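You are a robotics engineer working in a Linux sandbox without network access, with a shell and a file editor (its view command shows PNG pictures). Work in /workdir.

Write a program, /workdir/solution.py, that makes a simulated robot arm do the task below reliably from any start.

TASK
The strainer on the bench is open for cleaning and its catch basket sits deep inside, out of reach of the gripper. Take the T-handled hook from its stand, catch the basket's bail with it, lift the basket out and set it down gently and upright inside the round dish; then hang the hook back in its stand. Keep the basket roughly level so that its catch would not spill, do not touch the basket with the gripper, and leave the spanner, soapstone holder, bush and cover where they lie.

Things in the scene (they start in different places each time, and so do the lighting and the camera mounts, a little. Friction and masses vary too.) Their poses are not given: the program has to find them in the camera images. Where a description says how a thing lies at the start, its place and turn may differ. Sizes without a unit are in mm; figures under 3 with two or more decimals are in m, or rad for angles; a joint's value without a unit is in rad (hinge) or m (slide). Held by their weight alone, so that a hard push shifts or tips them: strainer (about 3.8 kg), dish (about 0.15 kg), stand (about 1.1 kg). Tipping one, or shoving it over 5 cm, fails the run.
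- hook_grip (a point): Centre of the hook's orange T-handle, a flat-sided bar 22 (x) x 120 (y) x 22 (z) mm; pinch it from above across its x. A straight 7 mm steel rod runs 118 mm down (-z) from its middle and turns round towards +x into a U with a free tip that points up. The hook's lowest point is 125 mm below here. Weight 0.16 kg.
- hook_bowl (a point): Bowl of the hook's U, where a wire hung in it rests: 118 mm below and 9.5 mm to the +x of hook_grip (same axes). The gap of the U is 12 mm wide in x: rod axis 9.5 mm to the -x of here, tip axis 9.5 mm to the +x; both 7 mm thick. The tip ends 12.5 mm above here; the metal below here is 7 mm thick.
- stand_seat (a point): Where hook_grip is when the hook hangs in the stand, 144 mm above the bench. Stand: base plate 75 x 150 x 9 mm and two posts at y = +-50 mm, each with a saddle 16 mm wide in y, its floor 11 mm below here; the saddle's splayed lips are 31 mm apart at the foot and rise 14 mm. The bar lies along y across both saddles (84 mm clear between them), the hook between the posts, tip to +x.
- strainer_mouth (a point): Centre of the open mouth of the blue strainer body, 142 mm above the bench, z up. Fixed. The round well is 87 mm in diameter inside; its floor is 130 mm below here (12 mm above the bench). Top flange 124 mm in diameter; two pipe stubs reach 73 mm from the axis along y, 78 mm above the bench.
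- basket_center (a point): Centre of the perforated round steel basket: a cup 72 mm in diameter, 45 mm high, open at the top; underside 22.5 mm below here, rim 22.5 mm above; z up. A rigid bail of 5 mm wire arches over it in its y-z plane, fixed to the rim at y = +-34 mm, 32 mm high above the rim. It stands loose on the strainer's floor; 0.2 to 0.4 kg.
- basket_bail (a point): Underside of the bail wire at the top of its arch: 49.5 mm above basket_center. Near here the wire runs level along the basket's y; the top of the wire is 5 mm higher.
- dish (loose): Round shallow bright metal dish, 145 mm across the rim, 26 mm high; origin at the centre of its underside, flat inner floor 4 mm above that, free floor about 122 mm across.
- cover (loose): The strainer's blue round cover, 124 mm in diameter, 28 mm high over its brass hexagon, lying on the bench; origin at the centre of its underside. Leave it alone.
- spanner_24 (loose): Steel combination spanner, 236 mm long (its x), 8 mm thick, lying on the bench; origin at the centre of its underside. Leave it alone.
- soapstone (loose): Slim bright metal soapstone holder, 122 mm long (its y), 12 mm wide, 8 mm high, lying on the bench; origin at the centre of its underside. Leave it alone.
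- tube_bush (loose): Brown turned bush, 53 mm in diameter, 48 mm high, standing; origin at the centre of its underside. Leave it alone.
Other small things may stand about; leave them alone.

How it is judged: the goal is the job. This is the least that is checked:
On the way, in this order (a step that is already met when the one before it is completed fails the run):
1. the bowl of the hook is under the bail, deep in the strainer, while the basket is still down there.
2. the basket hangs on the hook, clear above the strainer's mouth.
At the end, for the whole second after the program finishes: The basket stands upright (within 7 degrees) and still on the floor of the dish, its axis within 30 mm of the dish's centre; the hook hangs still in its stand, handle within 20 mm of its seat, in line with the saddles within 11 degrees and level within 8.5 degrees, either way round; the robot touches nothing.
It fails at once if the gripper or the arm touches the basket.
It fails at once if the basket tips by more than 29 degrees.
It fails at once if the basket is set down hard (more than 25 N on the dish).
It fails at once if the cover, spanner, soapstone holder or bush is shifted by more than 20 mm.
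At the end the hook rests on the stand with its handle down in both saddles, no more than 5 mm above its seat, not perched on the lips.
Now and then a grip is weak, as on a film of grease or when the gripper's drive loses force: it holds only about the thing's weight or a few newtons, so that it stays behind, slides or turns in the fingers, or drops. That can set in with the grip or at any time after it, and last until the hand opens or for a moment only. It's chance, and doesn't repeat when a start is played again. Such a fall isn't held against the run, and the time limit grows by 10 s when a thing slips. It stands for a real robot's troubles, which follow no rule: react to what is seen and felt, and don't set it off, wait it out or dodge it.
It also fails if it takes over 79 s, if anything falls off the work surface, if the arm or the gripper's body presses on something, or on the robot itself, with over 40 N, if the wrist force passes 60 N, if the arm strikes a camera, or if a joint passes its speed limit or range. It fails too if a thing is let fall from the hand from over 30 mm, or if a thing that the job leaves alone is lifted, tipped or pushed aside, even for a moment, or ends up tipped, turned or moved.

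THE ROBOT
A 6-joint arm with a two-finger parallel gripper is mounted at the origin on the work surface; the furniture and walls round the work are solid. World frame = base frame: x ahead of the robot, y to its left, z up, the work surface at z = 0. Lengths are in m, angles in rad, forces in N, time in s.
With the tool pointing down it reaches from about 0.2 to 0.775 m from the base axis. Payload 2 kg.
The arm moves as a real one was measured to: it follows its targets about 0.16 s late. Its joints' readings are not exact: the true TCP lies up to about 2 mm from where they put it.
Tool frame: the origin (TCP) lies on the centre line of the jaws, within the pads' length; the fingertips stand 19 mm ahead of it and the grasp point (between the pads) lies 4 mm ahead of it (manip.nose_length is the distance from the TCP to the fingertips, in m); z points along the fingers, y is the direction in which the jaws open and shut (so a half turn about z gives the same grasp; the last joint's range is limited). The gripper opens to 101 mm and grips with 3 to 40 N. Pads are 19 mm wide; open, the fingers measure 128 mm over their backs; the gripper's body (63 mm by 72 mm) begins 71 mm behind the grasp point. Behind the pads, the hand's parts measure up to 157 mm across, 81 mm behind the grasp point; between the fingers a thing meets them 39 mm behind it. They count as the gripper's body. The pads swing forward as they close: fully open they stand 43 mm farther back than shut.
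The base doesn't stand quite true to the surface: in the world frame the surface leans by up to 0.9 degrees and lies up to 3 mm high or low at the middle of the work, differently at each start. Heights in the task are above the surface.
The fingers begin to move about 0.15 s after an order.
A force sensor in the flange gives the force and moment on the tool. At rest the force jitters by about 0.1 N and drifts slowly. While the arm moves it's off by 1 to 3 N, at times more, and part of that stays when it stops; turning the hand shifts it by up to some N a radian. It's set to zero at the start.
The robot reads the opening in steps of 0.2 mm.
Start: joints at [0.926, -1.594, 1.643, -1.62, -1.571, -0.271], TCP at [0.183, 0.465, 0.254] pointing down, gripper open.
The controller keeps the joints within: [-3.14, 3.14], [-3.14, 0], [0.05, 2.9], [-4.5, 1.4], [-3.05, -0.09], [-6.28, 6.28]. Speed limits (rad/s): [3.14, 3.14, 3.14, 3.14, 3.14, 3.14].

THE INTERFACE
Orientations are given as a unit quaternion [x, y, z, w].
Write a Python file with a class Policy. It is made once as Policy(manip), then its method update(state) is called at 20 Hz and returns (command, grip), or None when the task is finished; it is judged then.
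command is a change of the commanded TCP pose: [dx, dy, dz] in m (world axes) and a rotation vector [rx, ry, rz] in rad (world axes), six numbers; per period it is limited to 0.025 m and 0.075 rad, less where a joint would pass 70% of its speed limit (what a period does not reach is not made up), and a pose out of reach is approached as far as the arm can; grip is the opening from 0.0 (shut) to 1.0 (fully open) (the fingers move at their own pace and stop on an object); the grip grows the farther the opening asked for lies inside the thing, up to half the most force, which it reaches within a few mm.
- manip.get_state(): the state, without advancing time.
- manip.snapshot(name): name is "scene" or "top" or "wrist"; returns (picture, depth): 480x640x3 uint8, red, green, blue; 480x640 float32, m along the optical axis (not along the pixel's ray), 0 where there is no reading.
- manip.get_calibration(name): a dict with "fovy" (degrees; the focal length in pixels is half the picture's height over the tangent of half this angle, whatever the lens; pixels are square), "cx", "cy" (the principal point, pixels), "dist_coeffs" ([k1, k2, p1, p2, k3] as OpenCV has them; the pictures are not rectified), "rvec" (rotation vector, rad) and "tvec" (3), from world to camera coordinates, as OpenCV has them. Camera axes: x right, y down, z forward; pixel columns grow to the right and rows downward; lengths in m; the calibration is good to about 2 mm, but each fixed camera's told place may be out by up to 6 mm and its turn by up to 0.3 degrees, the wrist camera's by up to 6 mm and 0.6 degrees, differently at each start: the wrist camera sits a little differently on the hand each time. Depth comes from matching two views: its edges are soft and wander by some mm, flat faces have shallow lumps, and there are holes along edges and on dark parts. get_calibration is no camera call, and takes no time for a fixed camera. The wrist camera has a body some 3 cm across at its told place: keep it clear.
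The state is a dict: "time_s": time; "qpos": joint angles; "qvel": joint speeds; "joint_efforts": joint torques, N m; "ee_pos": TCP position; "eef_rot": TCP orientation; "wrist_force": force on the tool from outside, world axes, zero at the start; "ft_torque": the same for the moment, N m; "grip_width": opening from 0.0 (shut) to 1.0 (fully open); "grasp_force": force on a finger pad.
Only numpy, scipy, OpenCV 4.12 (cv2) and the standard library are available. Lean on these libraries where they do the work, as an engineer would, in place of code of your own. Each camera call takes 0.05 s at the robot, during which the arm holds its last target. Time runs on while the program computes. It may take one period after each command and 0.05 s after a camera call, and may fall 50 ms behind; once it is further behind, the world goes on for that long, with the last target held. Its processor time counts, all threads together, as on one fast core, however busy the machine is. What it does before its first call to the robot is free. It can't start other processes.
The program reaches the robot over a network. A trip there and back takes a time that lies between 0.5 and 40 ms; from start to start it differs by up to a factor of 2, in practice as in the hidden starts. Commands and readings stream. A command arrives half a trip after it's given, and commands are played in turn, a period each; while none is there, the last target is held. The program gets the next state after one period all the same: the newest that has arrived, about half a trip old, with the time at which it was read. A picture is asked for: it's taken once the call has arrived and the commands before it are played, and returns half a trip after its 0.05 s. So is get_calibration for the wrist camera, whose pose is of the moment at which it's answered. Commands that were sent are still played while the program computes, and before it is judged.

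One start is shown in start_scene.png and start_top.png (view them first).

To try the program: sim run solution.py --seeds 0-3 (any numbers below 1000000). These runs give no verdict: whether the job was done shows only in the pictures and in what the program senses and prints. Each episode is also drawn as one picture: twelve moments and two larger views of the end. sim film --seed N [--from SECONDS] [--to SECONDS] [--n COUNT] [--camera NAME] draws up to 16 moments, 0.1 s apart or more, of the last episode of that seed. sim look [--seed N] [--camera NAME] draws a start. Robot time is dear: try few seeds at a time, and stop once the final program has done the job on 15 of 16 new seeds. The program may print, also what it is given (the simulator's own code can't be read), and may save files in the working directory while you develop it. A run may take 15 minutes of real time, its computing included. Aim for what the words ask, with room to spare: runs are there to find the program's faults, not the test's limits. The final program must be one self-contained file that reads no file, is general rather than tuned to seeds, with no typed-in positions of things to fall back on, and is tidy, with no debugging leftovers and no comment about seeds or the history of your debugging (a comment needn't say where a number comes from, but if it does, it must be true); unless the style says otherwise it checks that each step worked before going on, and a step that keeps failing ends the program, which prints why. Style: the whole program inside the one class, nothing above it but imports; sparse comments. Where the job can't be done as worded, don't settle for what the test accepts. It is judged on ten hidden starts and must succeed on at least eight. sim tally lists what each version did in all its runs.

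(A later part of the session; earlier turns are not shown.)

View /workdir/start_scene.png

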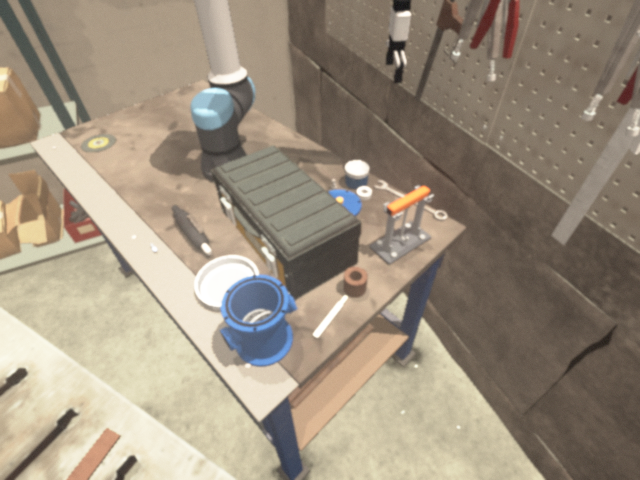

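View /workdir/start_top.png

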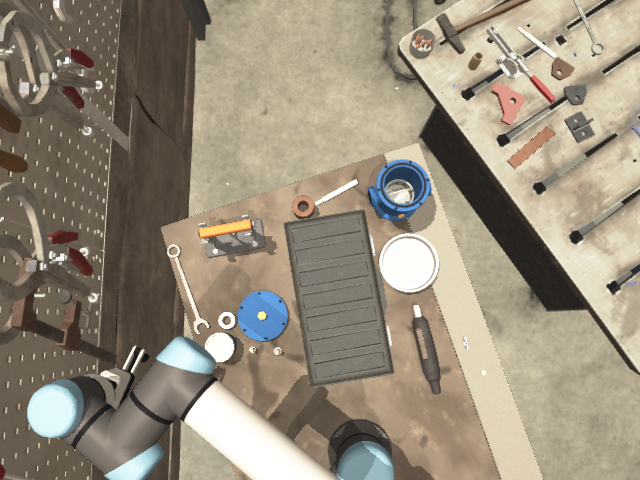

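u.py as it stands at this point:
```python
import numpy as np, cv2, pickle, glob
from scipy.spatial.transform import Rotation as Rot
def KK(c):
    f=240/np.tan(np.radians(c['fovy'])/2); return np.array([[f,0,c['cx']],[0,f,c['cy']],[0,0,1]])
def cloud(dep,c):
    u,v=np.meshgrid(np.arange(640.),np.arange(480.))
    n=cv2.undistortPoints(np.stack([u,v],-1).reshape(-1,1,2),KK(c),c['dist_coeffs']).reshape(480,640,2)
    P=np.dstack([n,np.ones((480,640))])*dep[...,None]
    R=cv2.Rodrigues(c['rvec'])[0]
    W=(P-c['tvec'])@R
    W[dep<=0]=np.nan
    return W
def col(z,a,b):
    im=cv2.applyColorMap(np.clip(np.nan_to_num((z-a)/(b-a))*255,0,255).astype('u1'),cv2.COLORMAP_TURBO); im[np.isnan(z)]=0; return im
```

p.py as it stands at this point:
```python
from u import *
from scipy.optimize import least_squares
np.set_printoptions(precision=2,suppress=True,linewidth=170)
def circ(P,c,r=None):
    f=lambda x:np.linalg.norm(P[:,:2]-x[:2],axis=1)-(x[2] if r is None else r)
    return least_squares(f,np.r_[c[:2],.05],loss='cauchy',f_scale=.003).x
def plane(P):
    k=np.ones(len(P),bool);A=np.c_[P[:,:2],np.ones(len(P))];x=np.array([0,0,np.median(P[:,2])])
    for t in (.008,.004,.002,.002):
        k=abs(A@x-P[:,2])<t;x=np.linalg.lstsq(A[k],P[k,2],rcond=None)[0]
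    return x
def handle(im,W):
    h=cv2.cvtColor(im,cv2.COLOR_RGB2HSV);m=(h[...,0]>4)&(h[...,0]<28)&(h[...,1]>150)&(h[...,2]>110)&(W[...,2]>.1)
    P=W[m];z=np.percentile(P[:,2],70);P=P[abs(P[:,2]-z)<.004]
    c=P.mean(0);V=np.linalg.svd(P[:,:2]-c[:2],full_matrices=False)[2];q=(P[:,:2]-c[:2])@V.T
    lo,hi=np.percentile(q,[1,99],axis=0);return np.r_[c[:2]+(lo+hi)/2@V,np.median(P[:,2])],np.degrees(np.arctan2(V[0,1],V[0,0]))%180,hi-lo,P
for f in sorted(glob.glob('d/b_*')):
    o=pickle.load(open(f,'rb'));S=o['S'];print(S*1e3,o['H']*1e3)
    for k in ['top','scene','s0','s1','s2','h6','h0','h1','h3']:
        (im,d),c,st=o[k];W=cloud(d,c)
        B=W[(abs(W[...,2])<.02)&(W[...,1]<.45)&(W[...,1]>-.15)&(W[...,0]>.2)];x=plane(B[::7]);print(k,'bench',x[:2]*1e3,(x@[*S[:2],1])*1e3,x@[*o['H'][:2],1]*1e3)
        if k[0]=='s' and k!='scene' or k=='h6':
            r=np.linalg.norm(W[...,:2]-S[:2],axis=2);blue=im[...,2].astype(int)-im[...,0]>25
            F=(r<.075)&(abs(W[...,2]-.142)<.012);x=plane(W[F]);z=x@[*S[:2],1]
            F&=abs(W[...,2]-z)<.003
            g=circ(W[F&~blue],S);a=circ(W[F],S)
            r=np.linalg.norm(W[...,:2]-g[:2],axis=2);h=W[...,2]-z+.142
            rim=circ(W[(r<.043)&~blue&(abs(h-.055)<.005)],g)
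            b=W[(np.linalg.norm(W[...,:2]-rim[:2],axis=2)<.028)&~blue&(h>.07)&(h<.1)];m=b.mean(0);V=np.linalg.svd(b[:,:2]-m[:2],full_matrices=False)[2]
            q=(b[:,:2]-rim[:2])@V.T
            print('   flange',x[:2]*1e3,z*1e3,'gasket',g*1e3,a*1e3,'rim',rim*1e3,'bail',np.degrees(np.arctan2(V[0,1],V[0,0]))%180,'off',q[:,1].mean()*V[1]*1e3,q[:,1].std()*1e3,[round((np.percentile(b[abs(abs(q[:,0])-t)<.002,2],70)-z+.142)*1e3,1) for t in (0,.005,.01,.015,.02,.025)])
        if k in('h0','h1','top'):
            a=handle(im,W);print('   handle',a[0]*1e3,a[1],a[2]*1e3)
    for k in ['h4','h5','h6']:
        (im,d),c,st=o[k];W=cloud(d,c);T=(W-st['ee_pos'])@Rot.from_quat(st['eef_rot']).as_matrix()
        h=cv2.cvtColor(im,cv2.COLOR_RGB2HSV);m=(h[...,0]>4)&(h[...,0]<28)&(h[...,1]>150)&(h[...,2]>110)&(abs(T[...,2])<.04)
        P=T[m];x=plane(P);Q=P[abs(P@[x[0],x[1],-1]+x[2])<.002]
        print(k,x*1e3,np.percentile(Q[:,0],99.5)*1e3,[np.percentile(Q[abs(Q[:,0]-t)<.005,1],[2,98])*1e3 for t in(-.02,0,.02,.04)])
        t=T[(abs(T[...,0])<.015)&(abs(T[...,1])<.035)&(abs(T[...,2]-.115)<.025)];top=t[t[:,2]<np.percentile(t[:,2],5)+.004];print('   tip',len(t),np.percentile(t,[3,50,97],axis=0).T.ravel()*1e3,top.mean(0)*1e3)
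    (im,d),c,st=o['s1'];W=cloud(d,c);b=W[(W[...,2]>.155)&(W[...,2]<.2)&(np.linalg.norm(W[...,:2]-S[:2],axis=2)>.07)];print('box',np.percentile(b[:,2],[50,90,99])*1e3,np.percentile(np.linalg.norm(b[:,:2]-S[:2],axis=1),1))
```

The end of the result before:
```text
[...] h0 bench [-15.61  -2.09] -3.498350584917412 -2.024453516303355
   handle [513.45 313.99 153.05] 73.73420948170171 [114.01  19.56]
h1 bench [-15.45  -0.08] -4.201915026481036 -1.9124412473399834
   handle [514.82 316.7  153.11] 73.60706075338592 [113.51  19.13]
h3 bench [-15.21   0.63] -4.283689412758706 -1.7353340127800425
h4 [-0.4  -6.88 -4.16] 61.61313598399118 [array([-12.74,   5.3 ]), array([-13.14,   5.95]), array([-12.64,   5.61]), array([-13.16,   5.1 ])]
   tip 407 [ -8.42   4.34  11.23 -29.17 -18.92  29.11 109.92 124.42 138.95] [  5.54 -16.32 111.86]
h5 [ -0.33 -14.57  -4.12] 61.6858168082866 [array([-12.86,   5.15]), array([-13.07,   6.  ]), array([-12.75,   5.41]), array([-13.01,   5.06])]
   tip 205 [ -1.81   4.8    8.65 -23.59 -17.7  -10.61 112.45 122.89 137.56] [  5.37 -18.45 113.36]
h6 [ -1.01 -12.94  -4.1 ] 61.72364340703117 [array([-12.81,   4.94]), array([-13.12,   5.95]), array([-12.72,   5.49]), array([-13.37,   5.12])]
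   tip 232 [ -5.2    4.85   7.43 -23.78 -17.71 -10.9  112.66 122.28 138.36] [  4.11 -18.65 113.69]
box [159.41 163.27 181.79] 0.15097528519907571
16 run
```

```bash
cd /workdir; cat > t.py <<'E'
exec(open('p.py').read().split('for f in sorted')[0])
I=[]
for f in sorted(glob.glob('d/t_*')):
    o=pickle.load(open(f,'rb'));(im,d),c,st=o['top'];W=cloud(d,c)
    r=np.hypot(W[...,0],W[...,1]);ok=(r>.25)&(r<.8)&(W[...,0]>0)
    pl=plane(W[ok&(abs(W[...,2])<.02)][::5]);h=W[...,2]-W[...,0]*pl[0]-W[...,1]*pl[1]-pl[2]
    hs=cv2.cvtColor(im,cv2.COLOR_RGB2HSV);blue=(hs[...,0]>98)&(hs[...,0]<120)&(hs[...,1]>100)
    B=W[ok&blue&(abs(h-.14)<.015)];S=circ(B,np.median(B,0),.053)
    m=(hs[...,0]>4)&(hs[...,0]<29)&(hs[...,1]>120)&(hs[...,2]>110)&ok&(abs(h-.145)<.025)
    n,l,s,_=cv2.connectedComponentsWithStats(cv2.morphologyEx(m.astype('u1'),cv2.MORPH_CLOSE,np.ones((3,3))));P=W[m&(l==1+np.argmax(s[1:,4]))];cc,wh,a=cv2.minAreaRect((P[:,:2]*1e3).astype('f4'))
    k=ok&(h>-.02);G=np.zeros((268,534),'f4');ij=((W[k][:,:2]+[0,.8])/.003).astype(int);G[ij[:,0],ij[:,1]]=np.clip(h[k],0,.02)
    rr=np.hypot(*np.mgrid[-27:28,-27:28])*.003;T=np.exp(-((rr-.068)/.005)**2).astype('f4');T[rr<.06]=-T.sum()/(rr<.06).sum()
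    sc=cv2.filter2D(G,-1,T/T[T>0].sum());i=np.unravel_index(sc.argmax(),sc.shape);D=(np.array(i)+.5)*.003-[0,.8];best=sc.max();cv2.circle(sc,(int(i[1]),int(i[0])),15,0,-1)
    tall=W[ok&(h>.15)&(h<.2)&~blue];q=lambda p:np.arctan2(p[1],p[0])-np.arcsin(.1333/np.hypot(*p[:2]))
    ds=np.linalg.norm(tall[:,:2]-S[:2],axis=1)
    print(S[:2]*1e3,np.array(cc),np.array(wh),round(a),D*1e3,'%.1f %.1f'%(best*1e3,sc.max()*1e3),'q %.2f %.2f'%(q(S),q(D)),'box %.0f %.0f'%(1e3*np.sort(ds[ds>.066])[10],1e3*np.sort(np.linalg.norm(tall[:,:2]-D,axis=1))[10]))
    (im,d),c,st=o['scene'];p=cv2.projectPoints(np.array([[cc[0]/1e3,cc[1]/1e3,.08]]),c['rvec'],c['tvec'],KK(c),c['dist_coeffs'])[0].ravel().astype(int)
    a=cv2.resize(im[p[1]-50:p[1]+50,p[0]-50:p[0]+50,::-1],None,fx=2.4,fy=2.4,interpolation=cv2.INTER_CUBIC)
    (im,d),c,st=o['top'];p=cv2.projectPoints(np.array([[*S[:2],.1]]),c['rvec'],c['tvec'],KK(c),c['dist_coeffs'])[0].ravel().astype(int)
    I.append(np.hstack([a,cv2.resize(im[p[1]-50:p[1]+50,p[0]-50:p[0]+50,::-1],None,fx=2.4,fy=2.4,interpolation=cv2.INTER_CUBIC)]))
cv2.imwrite('m.png',np.vstack([np.hstack(I[i:i+4]) for i in range(0,16,4)]))
E
python3 t.py
```

View /workdir/m.png

```text
[ 473.98 -137.26] [490.79 320.44] [121.44  23.37] 73 [247.5 194.5] 8.8 7.4 q -0.56 0.23 box 126 67
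[ 483.31 -132.61] [430.1  324.44] [ 25.44 117.55] 21 [241.5 191.5] 8.9 7.4 q -0.54 0.22 box 124 64
[ 444.34 -134.33] [505.7  282.37] [ 26.64 121.34] 8 [238.5 191.5] 8.2 7.1 q -0.58 0.23 box 119 66
[632.72 -96.67] [510.2  304.02] [ 24.91 120.74] 1 [250.5 194.5] 8.3 7.5 q -0.36 0.23 box 132 70
[629.51 -73.87] [496.   327.54] [119.22  23.81] 79 [244.5 194.5] 9.6 7.8 q -0.33 0.23 box 121 65
[ 470.32 -143.04] [486.66 320.49] [121.5   23.81] 85 [250.5 191.5] 8.7 7.0 q -0.57 0.22 box 133 67
[ 442.38 -150.71] [508.9 327.8] [ 26.88 121.9 ] 2 [241.5 191.5] 8.3 7.2 q -0.62 0.22 box 138 66
[ 432.73 -176.08] [536.91 332.79] [ 26.85 123.12] 17 [ 598.5 -114.5] 7.8 7.8 q -0.68 -0.41 box 153 129
[ 472.4  -136.59] [487.34 315.07] [121.59  23.29] 74 [244.5 191.5] 9.4 7.4 q -0.56 0.22 box 130 65
[621.62 -86.83] [508.6  301.15] [121.9   23.51] 86 [253.5 197.5] 9.4 7.4 q -0.35 0.23 box 122 67
[ 601.5  -112.34] [488.76 318.47] [ 23.18 119.31] 15 [241.5 185.5] 8.9 7.9 q -0.40 0.20 box 131 67
[ 473.06 -135.8 ] [513.15 341.31] [123.03  22.68] 78 [253.5 194.5] 9.8 9.0 q -0.55 0.22 box 129 68
[ 466.76 -142.94] [532.   312.38] [ 25.93 118.1 ] 1 [244.5 185.5] 8.4 7.5 q -0.57 0.20 box 128 66
[ 627.05 -108.25] [502.76 330.12] [118.04  23.24] 83 [ 445.5 -171.5] 8.8 8.2 q -0.38 -0.65 box 136 154
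[ 474.99 -138.95] [491.89 317.04] [ 24.58 120.22] 9 [247.5 200.5] 7.9 7.3 q -0.56 0.25 box 131 69
[ 471.9  -141.72] [550.27 301.73] [ 27.86 122.21] 8 [241.5 188.5] 8.3 6.8 q -0.57 0.21 box 128 67
```

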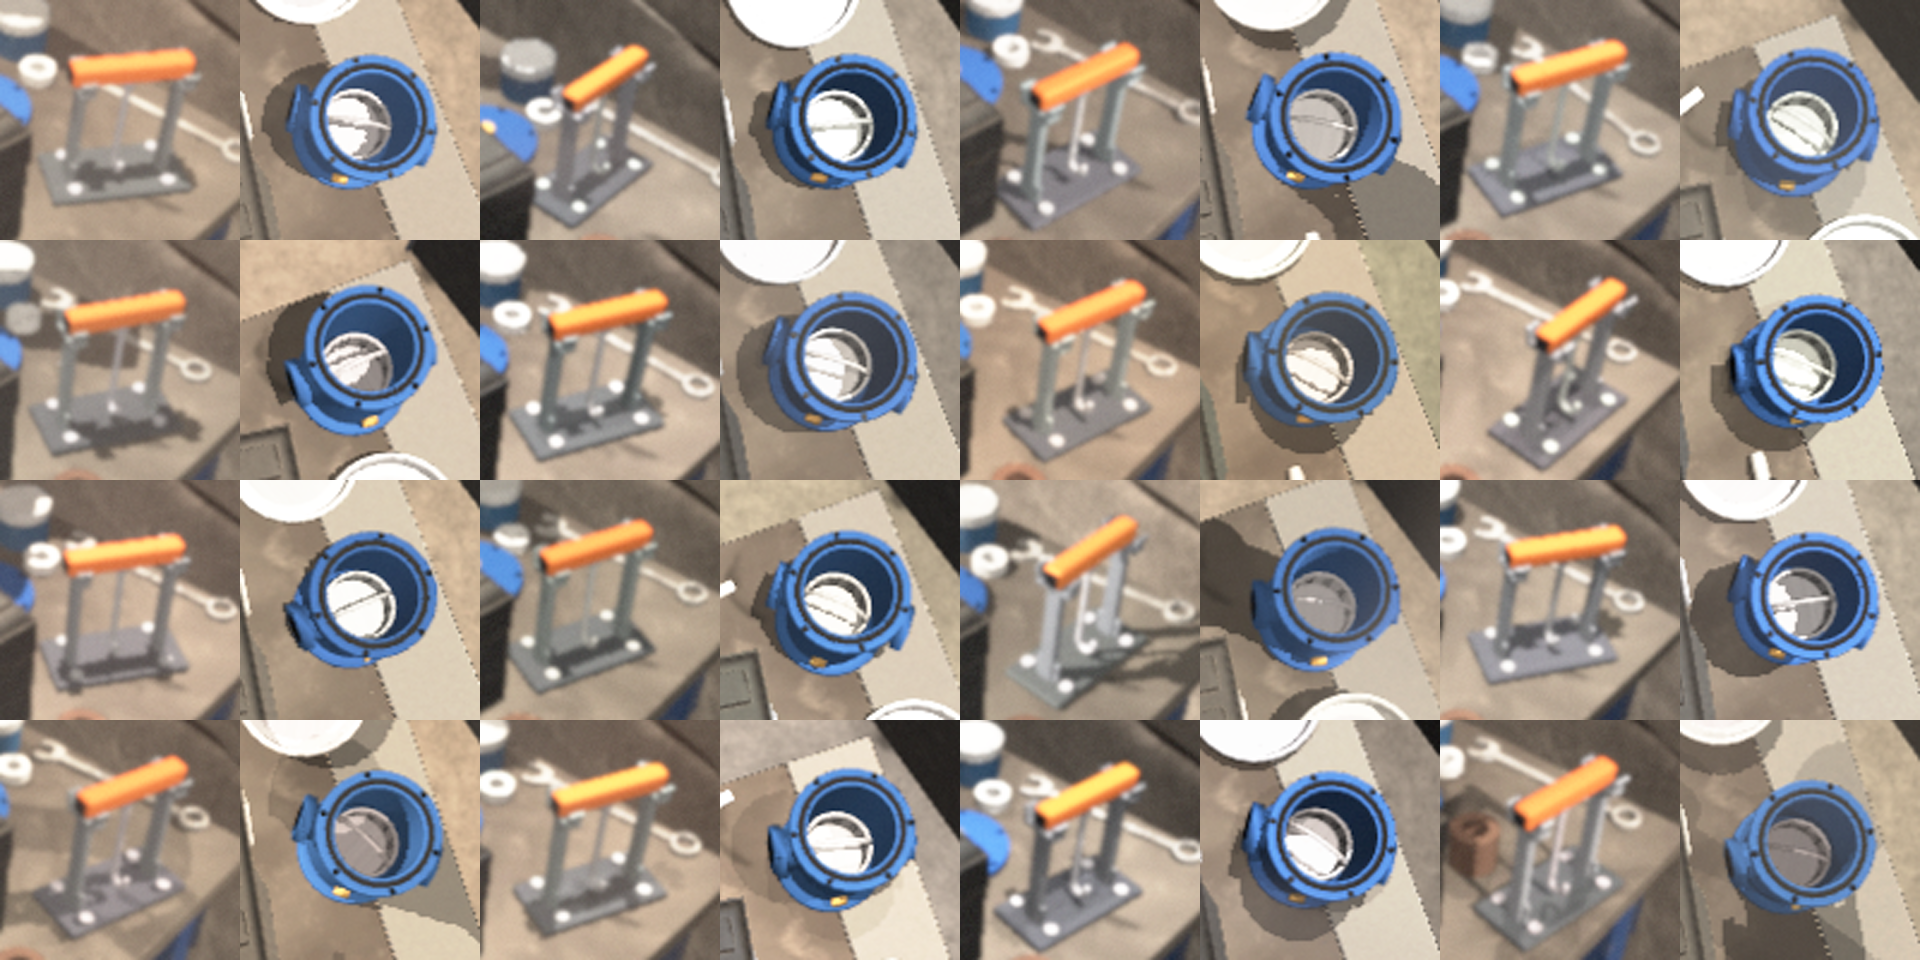

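```bash
cd /workdir; cat > solution.py <<'E'
import cv2
import numpy as np
from scipy.optimize import least_squares
from scipy.spatial.transform import Rotation


class Policy:
    """Lifts the strainer's basket into the dish with the T-handled hook."""

    class Failed(Exception):
        """The job cannot go on."""

    class Slipped(Exception):
        """The hook is no longer held properly."""

    DT = 0.05
    UP = np.array([0.0, 0.0, 1.0])
    PAD_OPEN = 0.45
    BOWL = np.array([0.0095, 0.0, -0.118])
    HOOK_IN_HAND = Rotation.from_matrix([[0, -1, 0], [-1, 0, 0], [0, 0, -1]])
    MOUTH_HEIGHT = 0.142
    BAIL_HEIGHT = 0.072  # underside of the wire above the basket's underside
    DIP = 0.018  # bowl below the wire while the tip passes under it
    TRAVEL_Z = 0.325  # the hanging hook clears everything on the bench
    PAN_MIN = -0.63  # at about -0.72 the shoulder meets the tool box

    def __init__(self, manip):
        self.manip = manip
        self.grip = 1.0
        self.held = None
        self.rays = {}
        self.steps = self.run()

    def update(self, state):
        self.state = state
        try:
            return next(self.steps, None)
        except self.Failed as reason:
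            self.say(f"giving up: {reason}")
            return None

    def say(self, text):
        print(f"[{self.state['time_s']:5.1f} s] {text}")

    # Geometry

    @staticmethod
    def heading(yaw):
        return np.array([np.cos(yaw), np.sin(yaw), 0.0])

    @staticmethod
    def pointing_down(yaw):
        return Rotation.from_euler("ZX", [yaw, np.pi])

    @staticmethod
    def yaw_of(rot):
        x = rot.apply([1, 0, 0])
        return np.arctan2(x[1], x[0])

    @staticmethod
    def pan_angle(wrist):
        return np.arctan2(wrist[1], wrist[0]) - np.arcsin(0.1333 / np.hypot(wrist[0], wrist[1]))

    def hook_attitude(self, yaw, bowls):
        """Upright, or leaning just enough to keep the shoulder off the tool box at these bowl places."""
        upright = Rotation.from_euler("z", yaw)
        worst = min(bowls, key=self.pan_angle)
        axis = np.cross(self.UP, self.heading(np.arctan2(worst[1], worst[0]) + 1.27))
        for lean in np.arange(0.0, 0.16, 0.01):
            rot = Rotation.from_rotvec(lean * axis) * upright
            if self.pan_angle(worst + rot.apply([0, 0, 0.314] - self.BOWL)) > self.PAN_MIN:
                break
        return rot

    def hand_pose(self, place, rot, point):
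        """TCP pose that puts the held hook's own `point` at `place`, the hook turned to `rot`."""
        offset, turn = self.held
        hand = rot * turn.inv()
        return place - rot.apply(point) - hand.apply(offset), hand

    @staticmethod
    def fit_plane(points):
        """Robust z = a x + b y + c."""
        rows = np.c_[points[:, :2], np.ones(len(points))]
        plane = np.array([0.0, 0.0, np.median(points[:, 2])])
        for band in (0.008, 0.004, 0.003, 0.002):
            near = abs(rows @ plane - points[:, 2]) < band
            plane = np.linalg.lstsq(rows[near], points[near, 2], rcond=None)[0]
        return plane

    @staticmethod
    def fit_circle(points, start, radius):
        points = points[:: 1 + len(points) // 2000, :2]
        return least_squares(lambda c: np.linalg.norm(points - c, axis=1) - radius,
                             start[:2], loss="cauchy", f_scale=0.003).x

    @staticmethod
    def radial(points, centre):
        return np.hypot(points[..., 0] - centre[0], points[..., 1] - centre[1])

    def bench_z(self, place):
        return self.bench @ [place[0], place[1], 1.0]

    # Motion

    def command(self, pos, rot):
        step = np.r_[pos - self.pos, (rot * self.rot.inv()).as_rotvec()]
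        self.pos, self.rot = pos, rot
        yield step, self.grip
        if self.held is not None and self.state["grip_width"] < 0.15:
            raise self.Slipped("the hook left the fingers")

    def wait(self, seconds):
        for _ in range(round(seconds / self.DT)):
            yield from self.command(self.pos, self.rot)

    def settle(self):
        yield from self.wait(0.2)
        for _ in range(10):
            if np.abs(self.state["qvel"]).max() < 0.01:
                break
            yield from self.wait(self.DT)

    def move(self, pos, rot=None, speed=0.42, max_force=None):
        """Smooth straight move. With max_force it stops on contact and returns False."""
        pos0, rot0 = self.pos, self.rot
        turn = np.zeros(3) if rot is None else (rot * rot0.inv()).as_rotvec()
        length, angle = np.linalg.norm(pos - pos0), np.linalg.norm(turn)
        seconds = max(np.pi / 2 * max(length / speed, angle / 1.4), 1.9 * np.sqrt(length), 0.8 * np.sqrt(angle))
        count = max(2, int(np.ceil(seconds / self.DT)))
        force0 = self.state["wrist_force"]
        for i in range(1, count + 1 + (4 if max_force else 0)):
            share = 0.5 - 0.5 * np.cos(np.pi * min(i / count, 1.0))
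            yield from self.command(pos0 + share * (pos - pos0), Rotation.from_rotvec(share * turn) * rot0)
            if max_force and np.linalg.norm(self.state["wrist_force"] - force0) > max_force:
                back = self.state["ee_pos"] - 0.001 * (pos - pos0) / length
                yield from self.move(back)
                return False
        return True

    def rise(self, z, speed=0.42):
        if self.pos[2] < z:
            yield from self.move(np.r_[self.pos[:2], z], speed=speed)

    def move_bowl(self, place, rot, **options):
        return (yield from self.move(*self.hand_pose(place, rot, self.BOWL), **options))

    # Cameras

    @staticmethod
    def camera_pose(calibration):
        rot = Rotation.from_rotvec(calibration["rvec"]).inv()
        return -rot.apply(calibration["tvec"]), rot

    def cloud(self, name, calibration, pos, rot):
        """HSV picture and a point per pixel (NaN without depth), the camera being at pos, rot."""
        if name not in self.rays:
            focal = 240 / np.tan(np.radians(calibration["fovy"]) / 2)
            matrix = np.array([[focal, 0, calibration["cx"]], [0, focal, calibration["cy"]], [0, 0, 1]])
            pixels = np.dstack(np.meshgrid(np.arange(640), np.arange(480))).astype(np.float32)
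            flat = cv2.undistortPoints(pixels.reshape(-1, 1, 2), matrix, np.asarray(calibration["dist_coeffs"]))
            self.rays[name] = np.dstack([flat.reshape(480, 640, 2), np.ones((480, 640), np.float32)])
        picture, depth = self.manip.snapshot(name)
        points = self.rays[name] * np.where(depth > 0, depth, np.nan)[..., None]
        return cv2.cvtColor(picture, cv2.COLOR_RGB2HSV), cv2.transform(points, np.c_[rot.as_matrix(), pos])

    def look_top(self):
        calibration = self.manip.get_calibration("top")
        return self.cloud("top", calibration, *self.camera_pose(calibration))

    def look_wrist(self):
        yield from self.settle()
        hand = Rotation.from_quat(self.state["eef_rot"])
        return self.cloud("wrist", self.wrist_lens, self.state["ee_pos"] + hand.apply(self.eye_pos), hand * self.eye_rot)

    @staticmethod
    def is_blue(hsv):
        return cv2.inRange(hsv, (96, 90, 25), (122, 255, 255)) > 0

    @staticmethod
    def is_orange(hsv):
        return cv2.inRange(hsv, (4, 135, 100), (29, 255, 255)) > 0

    @staticmethod
    def largest_blob(mask):
        closed = cv2.morphologyEx(mask.astype(np.uint8), cv2.MORPH_CLOSE, np.ones((5, 5), np.uint8))
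        count, labels, stats, _ = cv2.connectedComponentsWithStats(closed)
        return mask & (labels == 1 + np.argmax(stats[1:, cv2.CC_STAT_AREA])) if count > 1 else mask

    # Perception

    def survey(self):
        """Rough places of the bench, strainer, hook and dish from the top camera."""
        hsv, points = self.look_top()
        reach = self.radial(points, (0, 0))
        near = (reach > 0.25) & (reach < 0.8) & (points[..., 0] > 0)
        self.bench = self.fit_plane(points[near & (abs(points[..., 2]) < 0.02)][::5])
        height = points[..., 2] - points[..., :2] @ self.bench[:2] - self.bench[2]

        flange = points[near & self.is_blue(hsv) & (abs(height - self.MOUTH_HEIGHT) < 0.015)]
        handle = points[self.largest_blob(near & self.is_orange(hsv) & (abs(height - 0.148) < 0.025))]
        if len(flange) < 60 or len(handle) < 60:
            raise self.Failed("the strainer or the hook is not in sight")
        mouth = self.fit_circle(flange, np.median(flange, axis=0), 0.053)
        self.mouth = np.r_[mouth, self.bench_z(mouth) + self.MOUTH_HEIGHT]
        centre = handle.mean(axis=0)
        bar = np.linalg.svd(handle[:, :2] - centre[:2], full_matrices=False)[2][0]
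        bar = bar * np.sign(bar[1])
        self.seat = np.r_[centre[:2], self.bench_z(centre) + 0.144], Rotation.from_euler("z", np.arctan2(-bar[0], bar[1]))
        self.dish = self.find_dish(hsv[near], points[near], height[near])

    def find_dish(self, hsv, points, height):
        """The place where a low rim runs all round a flat pale floor."""
        cell = 0.003
        index = tuple(((points[:, :2] + [0, 0.8]) / cell).astype(int).T)
        seen, relief, pale = np.zeros((3, 268, 535), np.float32)
        seen[index] = 1
        relief[index] = np.where(height < 0.04, np.clip(height, 0, 0.015), 0)
        pale[index] = (hsv[:, 1] < 60) & (hsv[:, 2] > 110) & (abs(height) < 0.012)
        dx, dy = np.mgrid[-26:27, -26:27] * cell
        radius, sector = np.hypot(dx, dy), np.floor(np.arctan2(dy, dx) / (np.pi / 4)) % 8

        def mean(layer, region):
            kernel = region.astype(np.float32)
            return cv2.filter2D(layer, -1, kernel) / np.maximum(cv2.filter2D(seen, -1, kernel), kernel.sum() / 2)

        rim = np.sort([mean(relief, (abs(radius - 0.068) < 0.005) & (sector == k)) for k in range(8)], axis=0)
        score = (rim[1:5].mean(axis=0) - mean(relief, radius < 0.055)) * mean(pale, radius < 0.055)
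        if score.max() < 0.0015:
            raise self.Failed("the dish is not in sight")
        return (np.array(np.unravel_index(score.argmax(), score.shape)) + 0.5) * cell - [0, 0.8]

    def view_strainer(self, yaw, z):
        """Looks down the well; returns the mouth, the bail's apex, the yaw across the bail, and the points."""
        rot = self.pointing_down(yaw)
        pos = self.mouth + 0.04 * self.heading(yaw) - rot.apply(self.eye_pos)
        yield from self.move(np.r_[pos[:2], z], rot)
        hsv, everything = yield from self.look_wrist()
        near = self.radial(everything, self.mouth) < 0.08
        points, blue = everything[near], self.is_blue(hsv)[near]
        flange = abs(points[:, 2] - self.mouth[2]) < 0.02
        if flange.sum() < 1000:
            raise self.Failed("the wrist camera does not see the strainer")
        plane = self.fit_plane(points[flange])
        height = points[:, 2] - points[:, :2] @ plane[:2] - plane[2]
        gasket = points[(abs(height) < 0.003) & ~blue]
        if len(gasket) < 200:
            raise self.Failed("the strainer's mouth cannot be made out")
        centre = self.fit_circle(gasket, self.fit_circle(points[abs(height) < 0.003], self.mouth, 0.053), 0.0507)
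        mouth = np.r_[centre, plane @ [*centre, 1]]
        basket = self.fit_basket(points[~blue & (self.radial(points, mouth) < 0.044)], mouth - 0.130 * self.UP)
        if basket is None:
            raise self.Failed("no upright basket is seen in the strainer")
        return mouth, *basket, everything

    def fit_basket(self, points, floor):
        """Bail apex and the yaw across the bail of a basket standing near `floor`, or None."""
        height = points[:, 2] - floor[2]
        rim = points[abs(height - 0.043) < 0.006]
        if len(rim) < 100:
            return None
        centre = self.fit_circle(rim, floor, 0.0347)
        wire = points[(self.radial(points, centre) < 0.028) & (abs(height - 0.072) < 0.012), :2]
        if len(wire) < 40:
            return None
        vx, vy, x, y = cv2.fitLine((wire * 1000).astype(np.float32), cv2.DIST_HUBER, 1.5, 0.01, 0.001).ravel()
        across = np.array([vy, -vx]) * np.sign(vy)
        centre = centre + 0.5 * across * (across @ (np.array([x, y]) / 1000 - centre))
        return np.r_[centre, floor[2] + self.BAIL_HEIGHT], np.arctan2(across[1], across[0])

    def measure_strainer(self):
        """Two views of the mouth with the hand turned also give the wrist camera's true place."""
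        yaws = (-np.pi / 2, -np.pi * 7 / 6)
        views = []
        for yaw in yaws:
            views.append((yield from self.view_strainer(yaw, self.mouth[2] + 0.085)))
        turns = [self.pointing_down(yaw).as_matrix() for yaw in yaws]
        error = np.linalg.solve((turns[0] - turns[1])[:2, :2], (views[0][0] - views[1][0])[:2])
        if np.linalg.norm(error) > 0.016:
            raise self.Failed("the two views of the strainer disagree")

        # The bench's height as both cameras see it, weighed against its nominal height of zero.
        top_z = self.bench_z((self.mouth + self.seat[0]) / 2)
        wrist_z = top_z + (views[0][0][2] + views[1][0][2]) / 2 - self.mouth[2]
        error = np.r_[error, 0.15 * top_z + 0.25 * wrist_z - wrist_z]
        self.eye_pos = self.eye_pos - error
        mouth = np.mean([view[0] - turn @ error for view, turn in zip(views, turns)], axis=0)
        self.bail = np.mean([view[1] - turn @ error for view, turn in zip(views, turns)], axis=0)
        self.bail_yaw = views[0][2]
        shift = mouth - self.mouth
        self.bench[2] += mouth[2] - self.MOUTH_HEIGHT - self.bench_z(mouth)
        self.mouth, self.seat, self.top_error = mouth, (self.seat[0] + shift, self.seat[1]), -shift

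        dish = self.dish + shift[:2]
        points = np.vstack([view[3][::2, ::2].reshape(-1, 3) - turn @ error for view, turn in zip(views, turns)])
        distance, height = self.radial(points, dish), points[:, 2] - self.bench_z(dish)
        rim = points[(abs(distance - 0.07) < 0.012) & (abs(height - 0.023) < 0.006)]
        floor = points[(distance < 0.05) & (abs(height - 0.004) < 0.006), 2]
        centre = self.fit_circle(rim, dish, 0.07) if len(rim) > 150 else dish
        self.dish = np.r_[centre, np.median(floor) if len(floor) > 300 else self.bench_z(dish) + 0.004]
        self.say(f"camera error {np.round(error * 1000, 1)} mm, mouth {self.mouth.round(3)}, "
                 f"bail {self.bail.round(3)} at {self.bail_yaw:.2f} rad, dish {self.dish.round(3)}")

    def view_handle(self, place, rot):
        """Looks at the hook from above; returns the handle's pose, with z along its upper face's normal."""
        hand = Rotation.from_euler("z", self.yaw_of(rot)) * self.HOOK_IN_HAND.inv()
        yield from self.move(place + 0.075 * self.UP, hand)
        hsv, points = yield from self.look_wrist()
        near = (self.radial(points, place) < 0.1) & (abs(points[..., 2] - place[2]) < 0.05)
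        handle = points[self.largest_blob(near & self.is_orange(hsv))]
        if len(handle) < 1000:
            raise self.Failed("the wrist camera does not see the hook's handle")
        face = handle
        for band in (0.006, 0.003, 0.002, 0.0015):
            centre = face.mean(axis=0)
            axes = np.linalg.eigh(np.cov(face.T))[1].T
            face = handle[abs((handle - centre) @ axes[0]) < band]
        z = axes[0] * np.sign(axes[0][2])
        y = axes[2] * np.sign(axes[2] @ rot.apply([0, 1, 0]))
        frame = np.array([np.cross(y, z), y, z])
        low, high = np.percentile((face - centre) @ frame.T, [1, 99], axis=0)
        if not 0.1 < high[1] - low[1] < 0.13:
            raise self.Failed("the hook's handle is partly hidden")
        return centre + (low + high) / 2 @ frame - 0.011 * z, Rotation.from_matrix(frame.T)

    def check_grip(self):
        """Measures how the hook sits between the pads; returns the points seen."""
        hsv, points = yield from self.look_wrist()
        hand = Rotation.from_quat(self.state["eef_rot"])
        local = hand.inv().apply(points[self.is_orange(hsv) & np.isfinite(points[..., 0])] - self.state["ee_pos"])
        top = local[(abs(local[:, 1]) < 0.006) & (np.linalg.norm(local, axis=1) < 0.09)][:, [0, 2]]
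        if len(top) < 500:
            raise self.Slipped("the handle is not between the pads")
        vx, vz, x, z = cv2.fitLine((top * 1000).astype(np.float32), cv2.DIST_HUBER, 1.0, 0.01, 0.001).ravel()
        along, middle = np.array([vx, vz]) * np.sign(vx), np.array([x, z]) / 1000
        end = np.percentile((top - middle) @ along, 99.5)
        centre = middle + (end - 0.0572) * along + 0.011 * np.array([-along[1], along[0]])
        pitch = np.arctan2(along[1], along[0])
        self.held = np.array([centre[0], 0.0, centre[1]]), Rotation.from_euler("y", -pitch) * self.HOOK_IN_HAND
        self.say(f"grip: handle at {np.round(centre * 1000, 1)} mm, turned {np.degrees(pitch):.1f} deg, "
                 f"pad force {self.state['grasp_force']:.1f} N")
        return points

    def bowl_place(self):
        offset, turn = self.held
        return self.pos + self.rot.apply(offset + turn.apply(self.BOWL))

    # The job

    def take_hook(self):
        place, rot = yield from self.view_handle(*self.seat)
        rot = Rotation.from_euler("z", self.yaw_of(rot))
        self.seat = place, rot
        yield from self.move(place, rot * self.HOOK_IN_HAND.inv(), speed=0.12, max_force=12)
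        self.grip = 0.0
        yield from self.wait(0.6)
        self.held = np.zeros(3), self.HOOK_IN_HAND
        yield from self.move(self.pos + 0.025 * self.UP, speed=0.1)
        yield from self.check_grip()
        yield from self.rise(self.TRAVEL_Z)

    def catch_basket(self):
        across = self.heading(self.bail_yaw)
        # The U goes down midway between the wire and the well's wall.
        room = 0.0435 + across @ (self.bail - self.mouth)
        beside = self.bail - (room + 0.0025) / 2 * across
        self.attitude = rot = self.hook_attitude(self.bail_yaw, [beside, self.dish - 0.023 * across])
        yield from self.move_bowl(np.r_[beside[:2], self.TRAVEL_Z + self.BOWL[2]], rot)
        yield from self.move_bowl(np.r_[beside[:2], self.mouth[2] + 0.02], rot)
        yield from self.check_grip()
        if not (yield from self.move_bowl(beside - self.DIP * self.UP, rot, speed=0.09, max_force=8)):
            raise self.Failed("the hook is blocked in the well")
        yield from self.move_bowl(self.bail - self.DIP * self.UP + 0.001 * across, rot, speed=0.05, max_force=8)
        yield from self.move_bowl(self.bail + 0.008 * self.UP, rot, speed=0.04)
        yield from self.move_bowl(np.r_[self.mouth[:2], self.bail[2] + 0.02], rot, speed=0.04)
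        yield from self.check_grip()
        clear = self.mouth + (self.BAIL_HEIGHT + 0.025) * self.UP
        if not (yield from self.move_bowl(clear, rot, speed=0.14, max_force=12)):
            raise self.Failed("the basket jams in the well")
        points = yield from self.check_grip()
        bowl = self.bowl_place()
        cup = (self.radial(points, bowl) < 0.042) & (abs(points[..., 2] - bowl[2] + 0.05) < 0.028)
        self.say(f"{cup.sum()} basket points under the hook")
        if cup.sum() < 500:
            raise self.Failed("the hook missed the bail")

    def set_basket_down(self):
        rot = self.attitude
        across = self.heading(self.yaw_of(rot))
        landed = self.dish + self.BAIL_HEIGHT * self.UP
        yield from self.move_bowl(np.r_[landed[:2], self.bowl_place()[2]], rot, speed=0.17)
        yield from self.move_bowl(landed + 0.012 * self.UP, rot, speed=0.17)
        yield from self.check_grip()
        yield from self.move_bowl(landed - 0.004 * self.UP, rot, speed=0.02, max_force=10)
        yield from self.move_bowl(landed - self.DIP * self.UP, rot, speed=0.04, max_force=10)
        aside = landed - 0.023 * across
        yield from self.move_bowl(aside - self.DIP * self.UP, rot, speed=0.05, max_force=8)
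        yield from self.move_bowl(aside + 0.025 * self.UP, rot, speed=0.08)
        yield from self.rise(self.TRAVEL_Z)
        points = yield from self.check_grip()
        basket = self.fit_basket(points[self.radial(points, self.dish) < 0.06], self.dish)
        self.say(f"basket in dish: {None if basket is None else np.round((basket[0] - landed) * 1000, 1)}")

    def hang_hook(self):
        place, rot = self.seat
        grip = np.zeros(3)
        yield from self.move(*self.hand_pose(np.r_[place[:2], self.TRAVEL_Z], rot, grip))
        yield from self.move(*self.hand_pose(place + 0.03 * self.UP, rot, grip), speed=0.25)
        yield from self.check_grip()
        yield from self.move(*self.hand_pose(place, rot, grip), speed=0.04, max_force=8)
        self.held = None
        self.grip = self.PAD_OPEN
        yield from self.wait(0.6)
        found, turn = yield from self.view_handle(place, rot)
        self.say(f"hook back {np.round((found - place) * 1000, 1)} mm, {np.degrees((turn * rot.inv()).as_rotvec()).round(1)}")

    def run(self):
        self.pos, self.rot = self.state["ee_pos"], Rotation.from_quat(self.state["eef_rot"])
        self.wrist_lens = self.manip.get_calibration("wrist")
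        eye_pos, eye_rot = self.camera_pose(self.wrist_lens)
        self.eye_pos, self.eye_rot = self.rot.inv().apply(eye_pos - self.pos), self.rot.inv() * eye_rot
        self.survey()
        # Draw in from the wall before the wrist camera swings round.
        yield from self.move(self.pos * [0.8, 0.8, 1.0])
        yield from self.measure_strainer()
        self.grip = self.PAD_OPEN
        try:
            yield from self.take_hook()
            yield from self.catch_basket()
            yield from self.set_basket_down()
            yield from self.hang_hook()
        except self.Slipped as reason:
            self.held = None
            self.say(f"slip: {reason}")
            yield from self.wait(1.5)
        self.say("done")
E
cat > dev.py <<'E'
import sys, pickle, time, importlib, numpy as np
sys.path.insert(0,'/workdir')
import solution
class Rec:
    def __init__(s,m): s.m=m; s.shots=[]; s.nose_length=m.nose_length
    def snapshot(s,n):
        r=s.m.snapshot(n); s.shots.append((n,r,s.pol.state)); return r
    def get_calibration(s,n):
        c=s.m.get_calibration(n); s.cal[n]=c; return c
    def get_state(s): return s.m.get_state()
class Policy(solution.Policy):
    def __init__(s,m):
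        s.r=Rec(m); s.r.pol=s; s.r.cal={}; s.log=[]; super().__init__(s.r)
    def hook(s,out): return out
    def update(s,st):
        out=super().update(st)
        s.log.append((st,s.pos.copy(),s.grip))
        if out is None:
            f='/workdir/d/r_%d.pkl'%time.time_ns()
            pickle.dump(dict(log=s.log,shots=s.r.shots,cal=s.r.cal,eye=(s.eye_pos,s.eye_rot)),open(f,'wb'))
            print(f,'min q1 %.3f'%min(l[0]['qpos'][0] for l in s.log))
            return None
        return s.hook(out)
E
cat > t2.py <<'E'
from u import *
import solution
class M:
    def snapshot(s,n): return s.o[n][0]
    def get_calibration(s,n): return s.o[n][1]
import time
for f in sorted(glob.glob('d/t_*')):
    m=M();m.o=pickle.load(open(f,'rb'));p=solution.Policy(m);t=time.process_time();p.survey();print(p.mouth.round(3),p.seat[0].round(3),round(p.yaw_of(p.seat[1]),2),p.dish.round(3),round(time.process_time()-t,2))
E
python3 t2.py
```

```text
[ 0.474 -0.138  0.141] [0.491 0.325 0.147] -0.31 [ 0.668 -0.106] 0.75
[ 0.483 -0.133  0.14 ] [0.427 0.332 0.14 ] 0.38 [ 0.656 -0.1  ] 0.67
[ 0.444 -0.135  0.137] [0.503 0.278 0.137] 0.15 [ 0.626 -0.103] 0.7
[ 0.633 -0.097  0.148] [0.503 0.293 0.151] 0.11 [ 0.479 -0.168] 0.67
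[ 0.63  -0.074  0.146] [0.497 0.332 0.146] -0.17 [ 0.484 -0.112] 0.7
[ 0.471 -0.143  0.141] [0.485 0.323 0.149] -0.08 [ 0.64 -0.1 ] 0.7
[ 0.442 -0.151  0.139] [0.505 0.324 0.146] 0.04 [ 0.614 -0.097] 0.75
[ 0.433 -0.176  0.15 ] [0.534 0.331 0.148] 0.29 [ 0.598 -0.115] 0.73
Traceback (most recent call last):
  File "/workdir/t2.py", line 8, in <module>
    m=M();m.o=pickle.load(open(f,'rb'));p=solution.Policy(m);t=time.process_time();p.survey();print(p.mouth.round(3),p.seat[0].round(3),round(p.yaw_of(p.seat[1]),2),p.dish.round(3),round(time.process_time()-t,2))
                                                                                   ~~~~~~~~^^
  File "/workdir/solution.py", line 203, in survey
    raise self.Failed("the strainer or the hook is not in sight")
solution.Policy.Failed: the strainer or the hook is not in sight
```

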